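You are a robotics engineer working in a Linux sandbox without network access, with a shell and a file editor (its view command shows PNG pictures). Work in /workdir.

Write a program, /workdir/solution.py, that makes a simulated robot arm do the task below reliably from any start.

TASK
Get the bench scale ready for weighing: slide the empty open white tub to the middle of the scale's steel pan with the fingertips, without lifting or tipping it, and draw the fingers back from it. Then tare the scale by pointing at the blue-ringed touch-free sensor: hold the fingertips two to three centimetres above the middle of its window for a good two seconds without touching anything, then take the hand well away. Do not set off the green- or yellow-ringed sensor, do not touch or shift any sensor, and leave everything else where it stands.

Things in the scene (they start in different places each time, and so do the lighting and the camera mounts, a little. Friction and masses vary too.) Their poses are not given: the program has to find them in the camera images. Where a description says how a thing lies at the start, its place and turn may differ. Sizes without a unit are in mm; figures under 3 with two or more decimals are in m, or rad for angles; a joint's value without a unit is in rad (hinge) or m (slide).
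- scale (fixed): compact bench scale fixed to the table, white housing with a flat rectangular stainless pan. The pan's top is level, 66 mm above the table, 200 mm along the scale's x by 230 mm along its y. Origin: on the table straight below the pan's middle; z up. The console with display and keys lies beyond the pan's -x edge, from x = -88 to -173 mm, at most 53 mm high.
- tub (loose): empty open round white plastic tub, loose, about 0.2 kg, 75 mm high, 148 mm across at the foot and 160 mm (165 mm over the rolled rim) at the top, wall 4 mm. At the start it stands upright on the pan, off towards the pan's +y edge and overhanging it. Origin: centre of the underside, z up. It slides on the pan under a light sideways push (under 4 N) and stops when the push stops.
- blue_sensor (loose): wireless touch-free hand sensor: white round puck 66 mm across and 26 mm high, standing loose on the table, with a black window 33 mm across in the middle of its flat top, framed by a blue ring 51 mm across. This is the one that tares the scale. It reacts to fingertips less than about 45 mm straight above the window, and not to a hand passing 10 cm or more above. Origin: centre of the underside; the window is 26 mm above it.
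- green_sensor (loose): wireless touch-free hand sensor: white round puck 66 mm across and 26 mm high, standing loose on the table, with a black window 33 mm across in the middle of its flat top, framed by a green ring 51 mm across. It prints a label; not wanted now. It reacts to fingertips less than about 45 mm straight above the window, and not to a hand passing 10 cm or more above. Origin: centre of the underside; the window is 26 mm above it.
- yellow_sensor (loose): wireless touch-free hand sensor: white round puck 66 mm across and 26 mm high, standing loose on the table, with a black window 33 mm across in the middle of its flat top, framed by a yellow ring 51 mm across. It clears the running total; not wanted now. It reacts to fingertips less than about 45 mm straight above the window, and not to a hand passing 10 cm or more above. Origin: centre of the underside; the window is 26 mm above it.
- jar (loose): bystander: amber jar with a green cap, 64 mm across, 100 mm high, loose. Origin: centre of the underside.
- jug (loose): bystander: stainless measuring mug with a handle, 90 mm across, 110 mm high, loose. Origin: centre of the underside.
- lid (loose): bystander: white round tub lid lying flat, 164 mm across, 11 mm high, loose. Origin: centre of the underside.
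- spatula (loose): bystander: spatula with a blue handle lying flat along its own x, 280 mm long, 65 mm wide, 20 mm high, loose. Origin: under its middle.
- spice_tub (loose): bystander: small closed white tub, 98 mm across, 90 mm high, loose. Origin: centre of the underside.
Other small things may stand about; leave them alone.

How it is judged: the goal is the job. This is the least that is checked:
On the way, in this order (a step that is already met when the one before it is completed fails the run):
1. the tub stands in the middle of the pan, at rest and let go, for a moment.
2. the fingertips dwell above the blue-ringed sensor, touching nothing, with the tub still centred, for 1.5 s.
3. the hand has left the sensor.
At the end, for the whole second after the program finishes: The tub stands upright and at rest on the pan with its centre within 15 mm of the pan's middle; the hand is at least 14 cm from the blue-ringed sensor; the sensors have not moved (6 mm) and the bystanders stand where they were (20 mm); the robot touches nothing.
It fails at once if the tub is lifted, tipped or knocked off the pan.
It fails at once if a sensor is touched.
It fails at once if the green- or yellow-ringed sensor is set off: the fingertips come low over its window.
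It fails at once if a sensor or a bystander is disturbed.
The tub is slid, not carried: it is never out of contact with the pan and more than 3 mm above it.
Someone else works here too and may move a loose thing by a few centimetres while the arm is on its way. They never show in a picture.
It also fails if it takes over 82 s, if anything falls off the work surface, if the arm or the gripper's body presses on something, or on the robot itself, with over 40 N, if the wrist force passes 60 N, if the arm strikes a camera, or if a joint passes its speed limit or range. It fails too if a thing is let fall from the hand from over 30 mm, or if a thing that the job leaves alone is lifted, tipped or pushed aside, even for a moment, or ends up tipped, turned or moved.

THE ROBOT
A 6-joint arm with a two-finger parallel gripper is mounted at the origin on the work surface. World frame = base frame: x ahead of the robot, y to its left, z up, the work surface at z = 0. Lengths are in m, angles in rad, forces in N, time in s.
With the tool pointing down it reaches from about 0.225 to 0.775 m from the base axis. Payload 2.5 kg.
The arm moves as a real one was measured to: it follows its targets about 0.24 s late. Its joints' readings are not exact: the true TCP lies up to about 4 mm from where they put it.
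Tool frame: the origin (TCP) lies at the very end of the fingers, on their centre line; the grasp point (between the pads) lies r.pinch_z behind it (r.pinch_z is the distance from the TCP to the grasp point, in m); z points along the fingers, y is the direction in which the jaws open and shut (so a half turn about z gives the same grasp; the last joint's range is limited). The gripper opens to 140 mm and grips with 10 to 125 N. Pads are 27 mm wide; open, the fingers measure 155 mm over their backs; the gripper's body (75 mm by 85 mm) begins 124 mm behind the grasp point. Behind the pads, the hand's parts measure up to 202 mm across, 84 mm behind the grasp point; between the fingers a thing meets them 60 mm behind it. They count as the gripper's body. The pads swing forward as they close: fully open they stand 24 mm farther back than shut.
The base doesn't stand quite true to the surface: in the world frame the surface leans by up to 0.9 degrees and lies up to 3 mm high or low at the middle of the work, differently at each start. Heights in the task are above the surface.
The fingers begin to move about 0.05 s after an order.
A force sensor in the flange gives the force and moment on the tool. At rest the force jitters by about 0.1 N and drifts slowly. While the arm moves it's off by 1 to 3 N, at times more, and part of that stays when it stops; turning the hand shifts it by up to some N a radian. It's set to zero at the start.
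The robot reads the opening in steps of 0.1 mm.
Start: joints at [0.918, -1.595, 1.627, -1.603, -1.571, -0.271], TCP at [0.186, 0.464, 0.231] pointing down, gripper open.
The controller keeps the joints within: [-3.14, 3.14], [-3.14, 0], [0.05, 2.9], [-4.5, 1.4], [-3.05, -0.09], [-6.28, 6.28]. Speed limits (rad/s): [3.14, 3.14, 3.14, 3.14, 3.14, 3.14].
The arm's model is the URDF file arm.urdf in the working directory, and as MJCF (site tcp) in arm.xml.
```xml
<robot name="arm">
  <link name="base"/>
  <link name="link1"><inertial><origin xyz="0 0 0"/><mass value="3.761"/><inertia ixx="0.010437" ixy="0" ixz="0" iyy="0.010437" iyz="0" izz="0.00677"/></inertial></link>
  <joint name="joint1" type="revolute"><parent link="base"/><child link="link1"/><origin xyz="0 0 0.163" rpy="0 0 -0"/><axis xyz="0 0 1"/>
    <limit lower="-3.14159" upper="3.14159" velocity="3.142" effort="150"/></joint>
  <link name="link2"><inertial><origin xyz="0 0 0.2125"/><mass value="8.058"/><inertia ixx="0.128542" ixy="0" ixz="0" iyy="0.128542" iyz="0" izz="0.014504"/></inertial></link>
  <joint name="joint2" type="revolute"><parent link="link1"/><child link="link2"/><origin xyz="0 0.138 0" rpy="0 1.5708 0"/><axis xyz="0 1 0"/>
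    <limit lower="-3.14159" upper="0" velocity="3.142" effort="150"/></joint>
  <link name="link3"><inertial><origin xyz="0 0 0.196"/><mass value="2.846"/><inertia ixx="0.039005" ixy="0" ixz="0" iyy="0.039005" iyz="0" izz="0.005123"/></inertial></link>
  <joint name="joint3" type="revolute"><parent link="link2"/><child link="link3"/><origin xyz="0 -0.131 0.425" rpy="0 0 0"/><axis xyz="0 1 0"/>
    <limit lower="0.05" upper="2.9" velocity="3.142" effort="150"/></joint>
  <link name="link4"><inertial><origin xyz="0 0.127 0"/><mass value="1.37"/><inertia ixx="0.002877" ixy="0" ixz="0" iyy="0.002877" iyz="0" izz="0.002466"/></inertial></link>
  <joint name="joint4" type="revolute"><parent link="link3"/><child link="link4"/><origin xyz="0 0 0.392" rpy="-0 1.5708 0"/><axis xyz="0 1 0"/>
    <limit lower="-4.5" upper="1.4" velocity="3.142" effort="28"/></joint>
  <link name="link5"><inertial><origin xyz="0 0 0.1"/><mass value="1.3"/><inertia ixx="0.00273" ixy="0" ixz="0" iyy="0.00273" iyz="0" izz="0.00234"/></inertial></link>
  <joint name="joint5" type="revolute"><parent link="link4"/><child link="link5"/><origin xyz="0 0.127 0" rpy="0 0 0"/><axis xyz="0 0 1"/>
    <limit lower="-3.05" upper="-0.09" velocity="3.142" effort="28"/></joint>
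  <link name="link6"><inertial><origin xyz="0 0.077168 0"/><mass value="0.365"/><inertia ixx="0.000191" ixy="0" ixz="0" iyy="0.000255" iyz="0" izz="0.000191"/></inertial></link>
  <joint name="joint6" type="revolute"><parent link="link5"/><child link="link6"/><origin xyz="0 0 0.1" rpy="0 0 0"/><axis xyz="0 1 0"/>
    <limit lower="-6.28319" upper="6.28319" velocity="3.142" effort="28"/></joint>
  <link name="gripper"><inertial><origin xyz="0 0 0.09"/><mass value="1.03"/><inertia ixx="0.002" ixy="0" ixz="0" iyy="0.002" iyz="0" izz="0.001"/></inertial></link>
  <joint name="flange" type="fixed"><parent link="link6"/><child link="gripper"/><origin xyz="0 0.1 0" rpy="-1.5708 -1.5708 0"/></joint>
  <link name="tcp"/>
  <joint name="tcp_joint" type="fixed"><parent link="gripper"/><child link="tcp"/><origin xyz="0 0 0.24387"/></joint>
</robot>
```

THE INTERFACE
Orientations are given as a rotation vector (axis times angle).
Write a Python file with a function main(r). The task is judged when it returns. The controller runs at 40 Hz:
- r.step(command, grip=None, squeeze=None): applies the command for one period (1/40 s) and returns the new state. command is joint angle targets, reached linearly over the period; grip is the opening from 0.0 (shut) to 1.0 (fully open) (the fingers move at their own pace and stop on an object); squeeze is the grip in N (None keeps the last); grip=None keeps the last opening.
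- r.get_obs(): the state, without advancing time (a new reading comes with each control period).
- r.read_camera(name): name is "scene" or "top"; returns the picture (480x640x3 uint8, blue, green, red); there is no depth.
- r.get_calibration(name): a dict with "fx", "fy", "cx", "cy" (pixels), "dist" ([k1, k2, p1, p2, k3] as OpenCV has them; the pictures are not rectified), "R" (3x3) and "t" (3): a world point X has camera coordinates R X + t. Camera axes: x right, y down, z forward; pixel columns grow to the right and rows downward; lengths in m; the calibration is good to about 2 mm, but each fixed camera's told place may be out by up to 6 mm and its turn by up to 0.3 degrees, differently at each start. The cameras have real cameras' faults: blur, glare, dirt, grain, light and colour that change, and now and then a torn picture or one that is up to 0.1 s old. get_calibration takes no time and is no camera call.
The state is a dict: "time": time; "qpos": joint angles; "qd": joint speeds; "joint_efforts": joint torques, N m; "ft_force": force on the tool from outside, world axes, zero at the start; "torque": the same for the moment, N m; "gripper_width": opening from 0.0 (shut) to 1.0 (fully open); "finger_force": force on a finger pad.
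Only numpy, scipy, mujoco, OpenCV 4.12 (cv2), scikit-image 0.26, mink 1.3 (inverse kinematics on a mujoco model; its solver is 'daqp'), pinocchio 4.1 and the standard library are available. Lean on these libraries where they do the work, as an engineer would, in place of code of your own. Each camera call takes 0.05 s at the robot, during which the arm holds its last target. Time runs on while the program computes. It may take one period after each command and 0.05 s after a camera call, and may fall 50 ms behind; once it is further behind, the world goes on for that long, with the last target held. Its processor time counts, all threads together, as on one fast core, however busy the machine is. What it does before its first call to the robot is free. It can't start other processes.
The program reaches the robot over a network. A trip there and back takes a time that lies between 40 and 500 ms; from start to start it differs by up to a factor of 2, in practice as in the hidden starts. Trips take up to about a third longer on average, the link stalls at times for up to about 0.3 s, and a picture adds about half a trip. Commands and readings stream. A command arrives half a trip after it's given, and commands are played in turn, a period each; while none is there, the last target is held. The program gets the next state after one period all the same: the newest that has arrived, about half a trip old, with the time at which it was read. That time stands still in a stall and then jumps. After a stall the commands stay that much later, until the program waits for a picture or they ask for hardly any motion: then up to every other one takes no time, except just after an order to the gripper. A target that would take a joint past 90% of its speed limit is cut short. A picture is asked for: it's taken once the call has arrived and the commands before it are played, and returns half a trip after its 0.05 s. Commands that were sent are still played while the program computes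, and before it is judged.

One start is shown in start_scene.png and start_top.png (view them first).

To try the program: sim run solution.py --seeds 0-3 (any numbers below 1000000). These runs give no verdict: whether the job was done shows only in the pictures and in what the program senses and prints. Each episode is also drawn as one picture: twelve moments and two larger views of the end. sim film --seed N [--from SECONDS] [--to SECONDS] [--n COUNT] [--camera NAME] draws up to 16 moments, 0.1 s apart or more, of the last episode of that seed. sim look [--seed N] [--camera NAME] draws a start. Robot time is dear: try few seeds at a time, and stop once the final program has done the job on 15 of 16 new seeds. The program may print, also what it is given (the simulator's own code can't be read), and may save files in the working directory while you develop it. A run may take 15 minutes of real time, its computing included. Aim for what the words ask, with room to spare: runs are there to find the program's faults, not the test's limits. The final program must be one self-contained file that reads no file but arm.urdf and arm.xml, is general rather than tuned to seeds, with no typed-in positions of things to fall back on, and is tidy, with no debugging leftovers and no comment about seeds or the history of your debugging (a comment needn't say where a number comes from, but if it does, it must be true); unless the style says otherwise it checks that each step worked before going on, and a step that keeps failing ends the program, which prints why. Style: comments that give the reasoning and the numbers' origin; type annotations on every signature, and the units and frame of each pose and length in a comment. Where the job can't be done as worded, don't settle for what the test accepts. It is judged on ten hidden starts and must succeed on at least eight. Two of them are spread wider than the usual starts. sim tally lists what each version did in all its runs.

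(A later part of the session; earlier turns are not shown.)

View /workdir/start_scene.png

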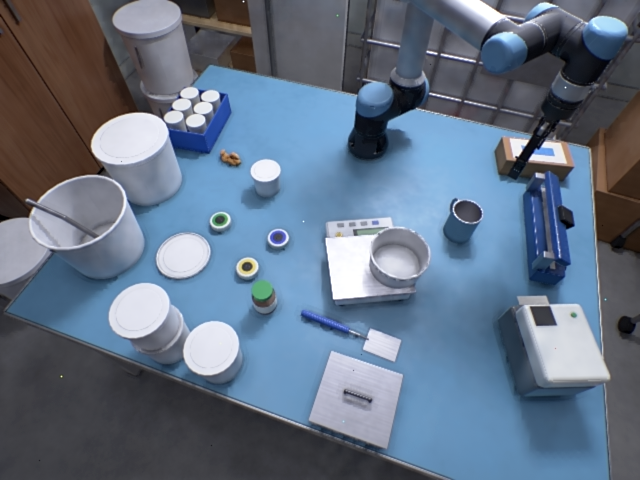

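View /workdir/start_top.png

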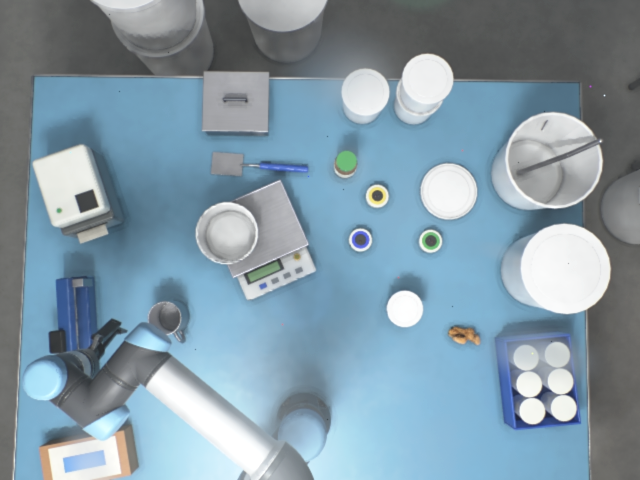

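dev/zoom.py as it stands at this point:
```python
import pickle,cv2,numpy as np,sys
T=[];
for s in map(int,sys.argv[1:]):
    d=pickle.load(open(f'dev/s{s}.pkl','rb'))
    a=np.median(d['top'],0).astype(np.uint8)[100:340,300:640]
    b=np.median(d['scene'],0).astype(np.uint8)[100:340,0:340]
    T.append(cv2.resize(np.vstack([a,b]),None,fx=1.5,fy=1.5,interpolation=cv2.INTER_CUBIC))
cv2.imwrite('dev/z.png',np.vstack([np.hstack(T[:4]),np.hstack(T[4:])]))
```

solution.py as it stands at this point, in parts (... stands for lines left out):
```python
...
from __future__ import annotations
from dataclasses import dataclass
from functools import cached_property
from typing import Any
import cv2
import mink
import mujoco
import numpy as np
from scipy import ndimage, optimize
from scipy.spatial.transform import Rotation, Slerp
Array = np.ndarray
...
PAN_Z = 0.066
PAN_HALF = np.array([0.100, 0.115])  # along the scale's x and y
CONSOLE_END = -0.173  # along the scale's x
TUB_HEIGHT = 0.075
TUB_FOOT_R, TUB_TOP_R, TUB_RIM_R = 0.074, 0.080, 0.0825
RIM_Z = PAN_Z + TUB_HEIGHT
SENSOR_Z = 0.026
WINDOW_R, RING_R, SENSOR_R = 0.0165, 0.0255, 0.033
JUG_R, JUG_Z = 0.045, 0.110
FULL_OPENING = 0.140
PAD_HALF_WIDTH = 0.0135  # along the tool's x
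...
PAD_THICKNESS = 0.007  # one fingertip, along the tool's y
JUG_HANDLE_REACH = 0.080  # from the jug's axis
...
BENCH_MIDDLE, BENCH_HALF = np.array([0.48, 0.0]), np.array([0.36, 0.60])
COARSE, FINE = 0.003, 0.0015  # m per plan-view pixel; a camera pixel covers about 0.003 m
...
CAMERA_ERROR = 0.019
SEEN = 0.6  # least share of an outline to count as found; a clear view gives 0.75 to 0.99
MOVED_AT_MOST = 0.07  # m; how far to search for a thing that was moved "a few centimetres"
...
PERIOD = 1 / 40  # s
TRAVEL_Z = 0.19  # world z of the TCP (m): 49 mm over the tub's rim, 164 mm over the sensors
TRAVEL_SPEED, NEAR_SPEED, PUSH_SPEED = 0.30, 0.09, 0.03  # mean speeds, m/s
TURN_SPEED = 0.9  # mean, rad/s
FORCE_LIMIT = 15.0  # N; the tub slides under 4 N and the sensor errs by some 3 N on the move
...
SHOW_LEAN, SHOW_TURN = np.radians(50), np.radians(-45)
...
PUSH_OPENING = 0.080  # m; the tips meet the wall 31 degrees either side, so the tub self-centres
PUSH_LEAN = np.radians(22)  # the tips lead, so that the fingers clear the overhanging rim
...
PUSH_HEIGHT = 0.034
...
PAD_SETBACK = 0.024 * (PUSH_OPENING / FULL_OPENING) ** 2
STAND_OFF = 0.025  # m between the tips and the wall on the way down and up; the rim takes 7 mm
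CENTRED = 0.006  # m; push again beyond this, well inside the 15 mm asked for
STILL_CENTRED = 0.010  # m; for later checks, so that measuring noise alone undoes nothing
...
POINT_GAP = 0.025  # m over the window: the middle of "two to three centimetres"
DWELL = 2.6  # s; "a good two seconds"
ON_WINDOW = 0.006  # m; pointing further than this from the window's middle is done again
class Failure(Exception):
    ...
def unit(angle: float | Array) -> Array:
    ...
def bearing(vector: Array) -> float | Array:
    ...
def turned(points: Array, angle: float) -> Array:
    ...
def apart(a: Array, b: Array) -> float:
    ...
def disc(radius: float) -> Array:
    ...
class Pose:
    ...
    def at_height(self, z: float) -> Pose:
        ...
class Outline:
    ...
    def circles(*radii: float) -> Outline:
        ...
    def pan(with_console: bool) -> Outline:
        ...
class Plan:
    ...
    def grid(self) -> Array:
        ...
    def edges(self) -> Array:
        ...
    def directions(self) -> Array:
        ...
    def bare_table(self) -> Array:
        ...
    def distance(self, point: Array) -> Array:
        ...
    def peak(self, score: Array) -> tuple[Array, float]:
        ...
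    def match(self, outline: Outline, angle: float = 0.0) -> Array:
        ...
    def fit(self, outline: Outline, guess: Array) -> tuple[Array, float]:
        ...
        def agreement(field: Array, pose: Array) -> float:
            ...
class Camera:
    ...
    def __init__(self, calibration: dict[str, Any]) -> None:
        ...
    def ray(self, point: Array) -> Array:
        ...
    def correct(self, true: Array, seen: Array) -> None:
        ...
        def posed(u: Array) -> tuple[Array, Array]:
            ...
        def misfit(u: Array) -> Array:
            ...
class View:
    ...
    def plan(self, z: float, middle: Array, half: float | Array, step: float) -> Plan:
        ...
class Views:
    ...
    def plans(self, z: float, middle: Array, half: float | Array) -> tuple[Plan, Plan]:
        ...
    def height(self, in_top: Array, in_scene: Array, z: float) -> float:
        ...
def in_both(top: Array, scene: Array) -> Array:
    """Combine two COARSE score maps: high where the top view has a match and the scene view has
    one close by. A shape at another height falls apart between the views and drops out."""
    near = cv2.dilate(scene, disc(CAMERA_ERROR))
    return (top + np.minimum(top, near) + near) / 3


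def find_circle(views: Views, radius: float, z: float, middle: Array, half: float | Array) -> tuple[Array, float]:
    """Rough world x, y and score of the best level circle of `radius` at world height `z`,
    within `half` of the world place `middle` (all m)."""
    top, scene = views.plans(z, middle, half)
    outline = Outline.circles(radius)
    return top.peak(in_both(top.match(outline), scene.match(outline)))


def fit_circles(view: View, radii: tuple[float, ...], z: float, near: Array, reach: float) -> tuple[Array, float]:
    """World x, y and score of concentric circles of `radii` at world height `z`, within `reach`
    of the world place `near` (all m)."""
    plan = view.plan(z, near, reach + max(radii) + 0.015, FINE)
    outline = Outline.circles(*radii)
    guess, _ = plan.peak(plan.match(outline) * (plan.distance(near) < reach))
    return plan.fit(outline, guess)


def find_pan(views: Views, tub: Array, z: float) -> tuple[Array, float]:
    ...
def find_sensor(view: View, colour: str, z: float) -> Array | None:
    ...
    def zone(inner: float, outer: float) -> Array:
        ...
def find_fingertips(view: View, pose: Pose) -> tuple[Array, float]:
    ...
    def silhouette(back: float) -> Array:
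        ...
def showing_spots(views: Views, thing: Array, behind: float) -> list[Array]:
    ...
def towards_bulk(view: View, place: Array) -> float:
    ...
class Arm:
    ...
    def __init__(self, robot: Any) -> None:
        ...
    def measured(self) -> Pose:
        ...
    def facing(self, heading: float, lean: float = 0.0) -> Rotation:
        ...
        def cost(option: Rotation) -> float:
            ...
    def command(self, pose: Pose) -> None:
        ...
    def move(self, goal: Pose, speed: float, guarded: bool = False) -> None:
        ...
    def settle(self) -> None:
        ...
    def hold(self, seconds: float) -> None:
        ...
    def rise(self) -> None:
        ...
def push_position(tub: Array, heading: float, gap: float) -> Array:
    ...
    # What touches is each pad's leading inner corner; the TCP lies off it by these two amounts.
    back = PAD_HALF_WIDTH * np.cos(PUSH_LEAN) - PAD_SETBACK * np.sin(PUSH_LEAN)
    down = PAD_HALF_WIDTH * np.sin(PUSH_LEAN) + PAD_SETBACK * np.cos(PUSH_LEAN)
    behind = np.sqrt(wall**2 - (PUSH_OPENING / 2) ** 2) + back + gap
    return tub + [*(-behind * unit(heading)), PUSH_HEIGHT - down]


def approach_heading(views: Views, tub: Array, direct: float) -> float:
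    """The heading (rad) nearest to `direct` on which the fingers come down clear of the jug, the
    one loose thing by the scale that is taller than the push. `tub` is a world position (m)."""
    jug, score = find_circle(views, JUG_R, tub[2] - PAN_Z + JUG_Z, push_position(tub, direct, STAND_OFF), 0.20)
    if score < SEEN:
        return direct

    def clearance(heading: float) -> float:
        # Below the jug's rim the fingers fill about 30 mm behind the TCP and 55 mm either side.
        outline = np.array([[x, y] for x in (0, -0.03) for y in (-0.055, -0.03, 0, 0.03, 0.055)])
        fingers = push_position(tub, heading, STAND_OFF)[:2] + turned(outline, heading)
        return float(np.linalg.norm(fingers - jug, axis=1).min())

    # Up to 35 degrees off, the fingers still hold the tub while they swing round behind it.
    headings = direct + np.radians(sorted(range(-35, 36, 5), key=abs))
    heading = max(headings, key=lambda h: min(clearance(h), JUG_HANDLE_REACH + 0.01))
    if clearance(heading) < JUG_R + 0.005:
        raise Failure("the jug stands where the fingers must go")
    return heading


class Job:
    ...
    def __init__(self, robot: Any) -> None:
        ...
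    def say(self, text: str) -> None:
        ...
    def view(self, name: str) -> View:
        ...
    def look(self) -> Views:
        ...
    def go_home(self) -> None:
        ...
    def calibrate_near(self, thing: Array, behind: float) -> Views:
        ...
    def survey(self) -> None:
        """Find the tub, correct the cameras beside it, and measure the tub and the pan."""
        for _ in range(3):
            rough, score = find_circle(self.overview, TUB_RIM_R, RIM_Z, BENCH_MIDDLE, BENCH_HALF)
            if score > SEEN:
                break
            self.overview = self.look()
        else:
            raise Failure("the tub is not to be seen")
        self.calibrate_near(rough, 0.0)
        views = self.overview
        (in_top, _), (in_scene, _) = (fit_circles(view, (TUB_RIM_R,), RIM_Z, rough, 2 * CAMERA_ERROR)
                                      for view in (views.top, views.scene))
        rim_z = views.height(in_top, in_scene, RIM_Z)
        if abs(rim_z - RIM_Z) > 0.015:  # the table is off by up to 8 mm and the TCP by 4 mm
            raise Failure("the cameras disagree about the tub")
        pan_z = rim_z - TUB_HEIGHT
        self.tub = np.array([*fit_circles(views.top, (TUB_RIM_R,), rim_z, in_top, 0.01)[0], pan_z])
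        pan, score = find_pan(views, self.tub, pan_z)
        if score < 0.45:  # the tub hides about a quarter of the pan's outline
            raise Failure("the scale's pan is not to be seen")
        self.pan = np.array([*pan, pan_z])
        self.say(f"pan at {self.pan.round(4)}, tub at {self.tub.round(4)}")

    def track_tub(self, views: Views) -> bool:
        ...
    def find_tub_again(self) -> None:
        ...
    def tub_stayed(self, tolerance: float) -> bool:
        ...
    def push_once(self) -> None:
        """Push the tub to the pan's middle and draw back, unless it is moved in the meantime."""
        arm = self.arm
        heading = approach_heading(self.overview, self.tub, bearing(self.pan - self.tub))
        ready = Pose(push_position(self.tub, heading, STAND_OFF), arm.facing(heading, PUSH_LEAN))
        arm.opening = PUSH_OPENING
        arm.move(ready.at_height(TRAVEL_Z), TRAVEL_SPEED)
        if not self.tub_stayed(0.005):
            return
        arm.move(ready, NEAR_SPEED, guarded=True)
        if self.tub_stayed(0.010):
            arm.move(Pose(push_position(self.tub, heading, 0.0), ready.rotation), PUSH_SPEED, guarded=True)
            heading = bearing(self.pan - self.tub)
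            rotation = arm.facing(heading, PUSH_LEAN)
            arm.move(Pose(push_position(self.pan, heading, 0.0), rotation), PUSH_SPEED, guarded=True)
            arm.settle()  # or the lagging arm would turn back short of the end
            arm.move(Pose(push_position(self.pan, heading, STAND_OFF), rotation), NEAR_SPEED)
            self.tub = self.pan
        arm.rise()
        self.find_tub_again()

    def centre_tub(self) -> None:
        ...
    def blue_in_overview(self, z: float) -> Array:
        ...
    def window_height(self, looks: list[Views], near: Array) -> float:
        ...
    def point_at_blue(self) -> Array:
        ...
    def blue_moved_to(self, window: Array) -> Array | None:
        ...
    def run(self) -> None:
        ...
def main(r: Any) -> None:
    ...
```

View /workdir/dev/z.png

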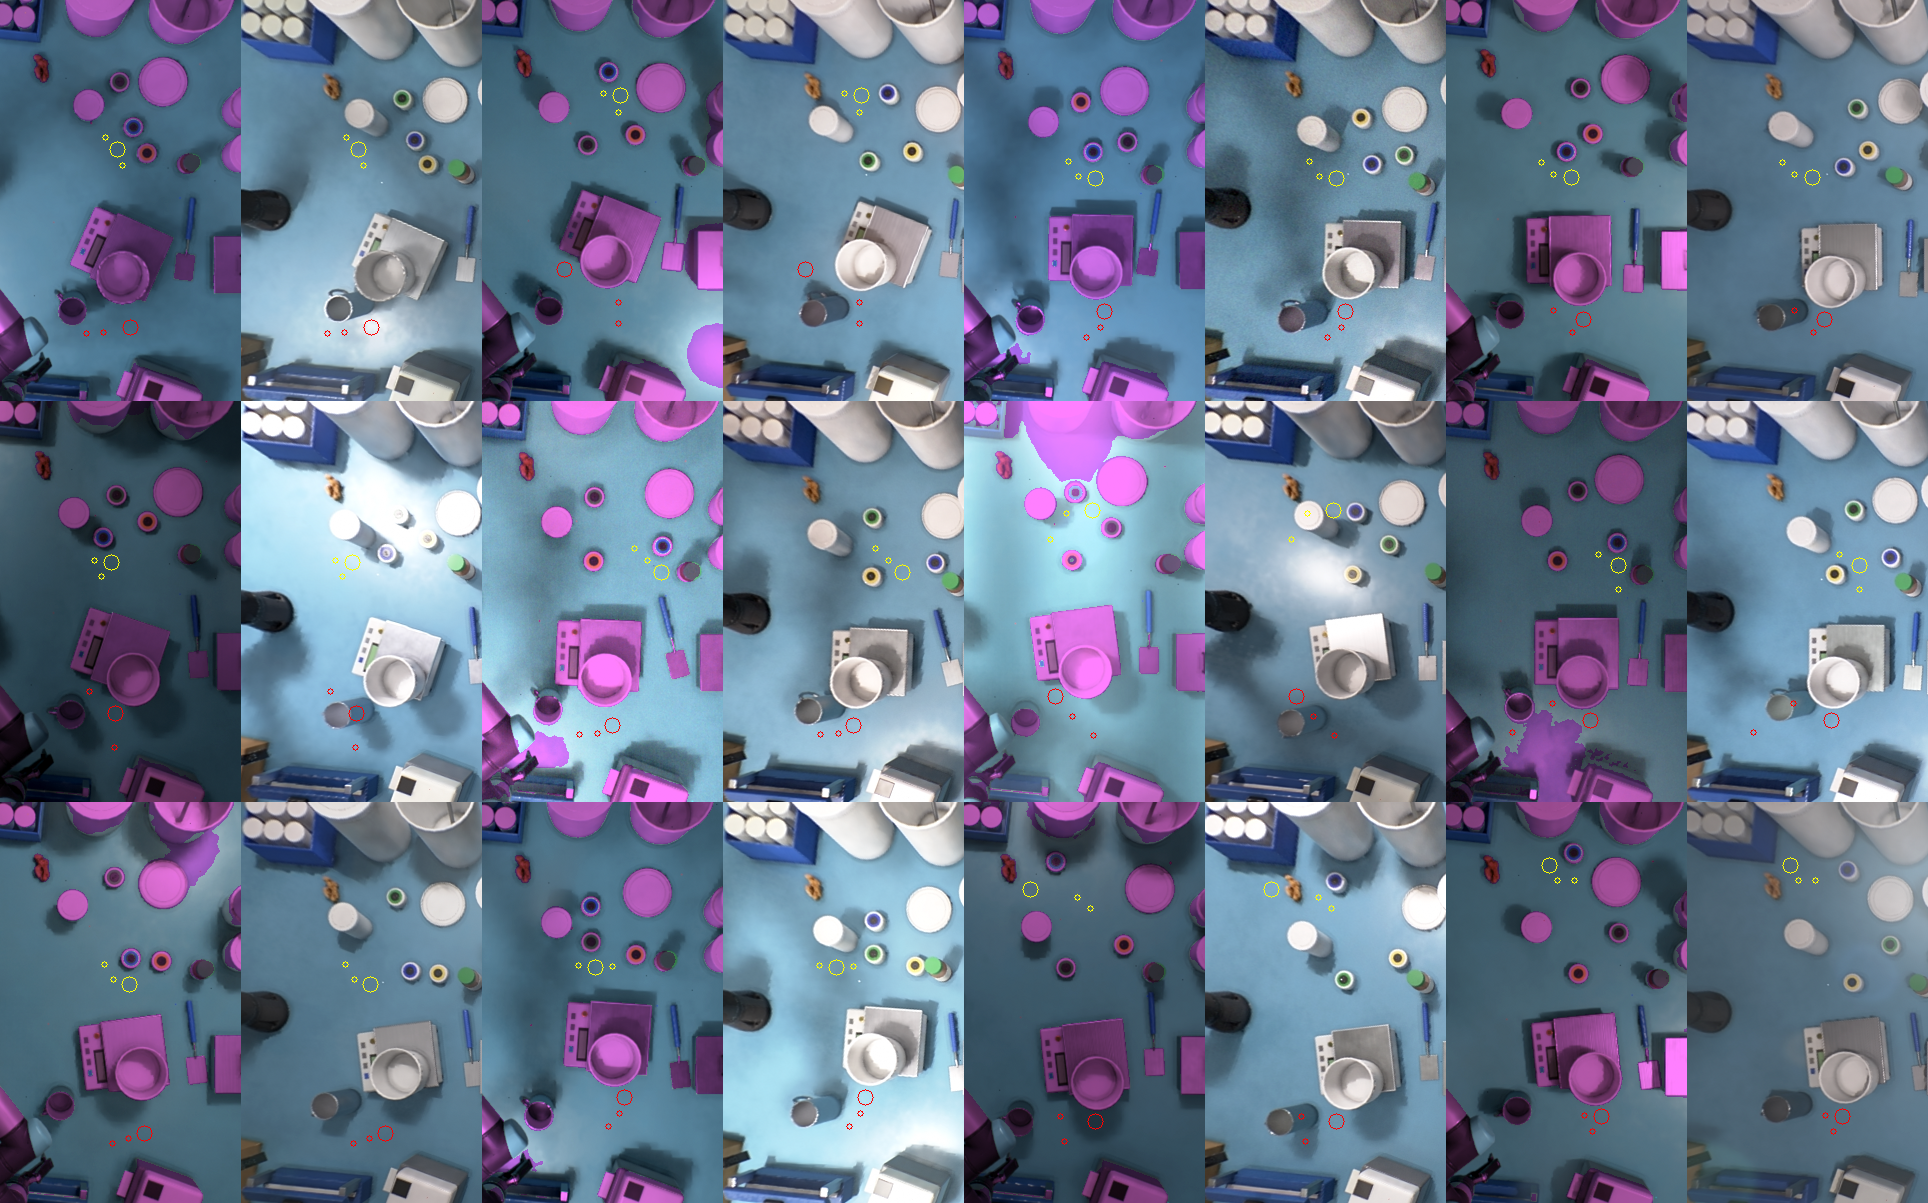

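```bash
cd /workdir; python - <<'E'
s=open('solution.py').read()
a=s.index('def find_circle(');b=s.index('def fit_circles(')
s=s[:a]+'''def find_circle(views: Views, radius: float, z: float, off_pan: Array | None = None) -> tuple[Array, float]:
    """Rough world x, y and score of the best level circle of `radius` at world height `z` (all m).
    Given `off_pan`, the world place (m) of the pan's middle, only a thing beside the pan counts."""
    top, scene = views.plans(z, BENCH_MIDDLE, BENCH_HALF)
    outline = Outline.circles(radius)
    score = in_both(top.match(outline), scene.match(outline))
    if off_pan is not None:
        distance = top.distance(off_pan)
        score *= (distance > PAN_HALF.max() + radius) & (distance < 0.33)
    return top.peak(score)


'''+s[b:]
s=s.replace('find_circle(self.overview, TUB_RIM_R, RIM_Z, BENCH_MIDDLE, BENCH_HALF)','find_circle(self.overview, TUB_RIM_R, RIM_Z)')
s=s.replace('''def approach_heading(views: Views, tub: Array, direct: float) -> float:
    """The heading (rad) nearest to `direct` on which the fingers come down clear of the jug, the
    one loose thing by the scale that is taller than the push. `tub` is a world position (m)."""
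    jug, score = find_circle(views, JUG_R, tub[2] - PAN_Z + JUG_Z, push_position(tub, direct, STAND_OFF), 0.20)
''','''def approach_heading(views: Views, tub: Array, pan: Array) -> float:
    """The heading (rad) nearest to the line from `tub` to `pan` (world positions, m) on which the
    fingers come down clear of the jug, which stands by the scale and is taller than the push."""
    direct = float(bearing(pan - tub))
    jug, score = find_circle(views, JUG_R, pan[2] - PAN_Z + JUG_Z, off_pan=pan)
''')
s=s.replace("approach_heading(self.overview, self.tub, bearing(self.pan - self.tub))","approach_heading(self.overview, self.tub, self.pan)")
open('solution.py','w').write(s)
E
cat > dev/t4.py <<'E'
import sys,pickle,glob,time; sys.path.insert(0,'.')
from solution import *
np.set_printoptions(precision=0,suppress=True,sign=' ',floatmode='fixed')
for s in range(24):
    d=pickle.load(open(f'dev/s{s}.pkl','rb'))
    V=Views(*[View(np.median(d[c],0).astype('f'),Camera(d[c+'_cal'])) for c in('top','scene')])
    tub,sc=find_circle(V,TUB_RIM_R,RIM_Z); pan,ps=find_pan(V,tub,PAN_Z)
    tub=np.array([*tub,PAN_Z]);pan=np.array([*pan,PAN_Z]);dr=bearing(pan-tub)
    jug=find_circle(V, JUG_R, JUG_Z, pan)
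    print(s,jug[0]*1e3,f'{jug[1]:.2f} {apart(jug[0],pan):.2f} dev {np.degrees(approach_heading(V,tub,pan)-dr):.0f}')
E
python dev/t4.py; sim run solution.py --seeds 0-2
```

```text
0 [ 324.  369.] 0.51 0.33 dev 0
1 [ 336.  351.] 0.81 0.25 dev -30
2 [ 366.  378.] 0.82 0.30 dev 0
3 [ 318.  351.] 0.83 0.32 dev 0
4 [ 330.  357.] 0.80 0.31 dev 0
5 [ 318.  375.] 0.85 0.31 dev 0
6 [ 336.  372.] 0.86 0.32 dev 0
7 [ 309.  363.] 0.84 0.30 dev 0
8 [ 330.  357.] 0.80 0.26 dev 0
9 [ 315.  339.] 0.74 0.26 dev -5
10 [ 339.  354.] 0.62 0.32 dev 0
11 [ 303.  381.] 0.75 0.31 dev 0
12 [ 300.  381.] 0.77 0.30 dev 0
13 [ 333.  336.] 0.87 0.28 dev 0
14 [ 300.  321.] 0.81 0.31 dev 0
15 [ 297.  327.] 0.87 0.29 dev 0
16 [ 282.  342.] 0.57 0.33 dev 0
17 [ 294.  333.] 0.65 0.33 dev 0
18 [ 330.  351.] 0.83 0.27 dev 0
19 [ 285.  357.] 0.82 0.30 dev 0
20 [ 342.  360.] 0.83 0.29 dev 0
21 [ 327.  339.] 0.83 0.29 dev 0
22 [ 684. -162.] 0.45 0.32 dev 0
23 [ 309.  351.] 0.86 0.29 dev 0
seed 0: ran (38.29 s, 1.14 s of it while the program computed)
  peaks (forces smoothed over 0.04 s; joint_speed as a share of its limit): {'wrist_N': 1.42, 'joint_speed': 0.63}
  printed:
      4.0 s  scene camera: fingertips 6.2 mm off, correlation 0.99
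      4.0 s  top camera: fingertips 7.5 mm off, correlation 0.99
      4.0 s  pan at [0.536  0.1237 0.0701], tub at [0.5653 0.1974 0.0701]
     18.6 s  tub 2.4 mm from the pan's middle
     22.2 s  scene camera: fingertips 3.5 mm off, correlation 0.99
     22.2 s  top camera: fingertips 3.2 mm off, correlation 0.91
     22.2 s  blue window at [ 0.42   -0.2751  0.0241]
     35.4 s  check: tub 1.6 mm off, pointed 0.0 mm off
     35.4 s  done: the tub is centred and the scale is tared
seed 1: ran (43.95 s, 1.19 s of it while the program computed)
  peaks (forces smoothed over 0.04 s; joint_speed as a share of its limit): {'wrist_N': 1.02, 'joint_speed': 0.46}
  printed:
      3.3 s  scene camera: fingertips 5.9 mm off, correlation 0.99
      3.3 s  top camera: fingertips 9.5 mm off, correlation 0.99
      3.3 s  pan at [0.529  0.179  0.0645], tub at [0.4945 0.2314 0.0645]
     15.7 s  tub 6.9 mm from the pan's middle
     25.5 s  tub 1.7 mm from the pan's middle
     28.8 s  scene camera: fingertips 1.0 mm off, correlation 0.99
     28.8 s  top camera: fingertips 0.5 mm off, correlation 0.92
     28.8 s  blue window at [ 0.5408 -0.2491  0.0223]
     41.6 s  check: tub 1.6 mm off, pointed 0.0 mm off
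     41.6 s  done: the tub is centred and the scale is tared
seed 2: ran (38.79 s, 1.26 s of it while the program computed)
  peaks (forces smoothed over 0.04 s; joint_speed as a share of its limit): {'wrist_N': 1.48, 'joint_speed': 0.57}
  printed:
      4.1 s  scene camera: fingertips 2.2 mm off, correlation 0.99
      4.1 s  top camera: fingertips 9.5 mm off, correlation 0.99
      4.1 s  pan at [0.5154 0.1254 0.0666], tub at [0.5276 0.196  0.0666]
     18.6 s  tub 2.6 mm from the pan's middle
     22.5 s  scene camera: fingertips 2.5 mm off, correlation 0.99
     22.5 s  top camera: fingertips 1.6 mm off, correlation 0.94
     22.5 s  blue window at [ 0.5485 -0.2811  0.0203]
     35.8 s  check: tub 2.5 mm off, pointed 0.0 mm off
     35.8 s  done: the tub is centred and the scale is tared
seed 0 drawn, picture: /workdir/pics/film_33_0.png
seed 1 drawn, picture: /workdir/pics/film_33_1.png
seed 2 drawn, picture: /workdir/pics/film_33_2.png
3 run
```

View /workdir/pics/film_33_1.png

```bash
cd /workdir; sim film --seed 1 --from 8 --to 16 --n 12 --camera scene
```

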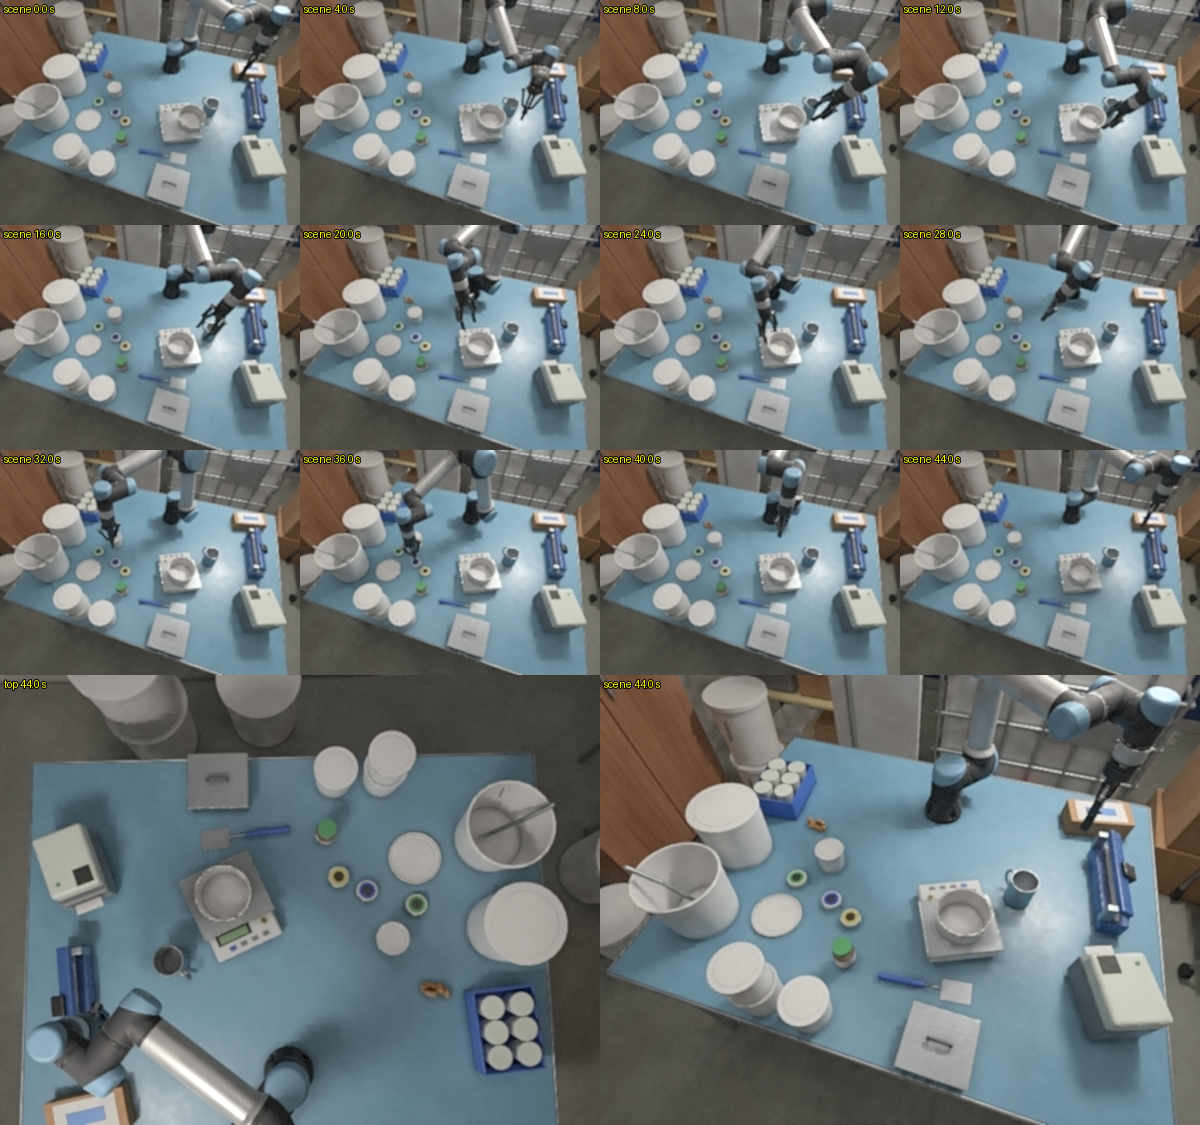

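```text
picture: /workdir/pics/part_0_1.png
```

View /workdir/pics/part_0_1.png

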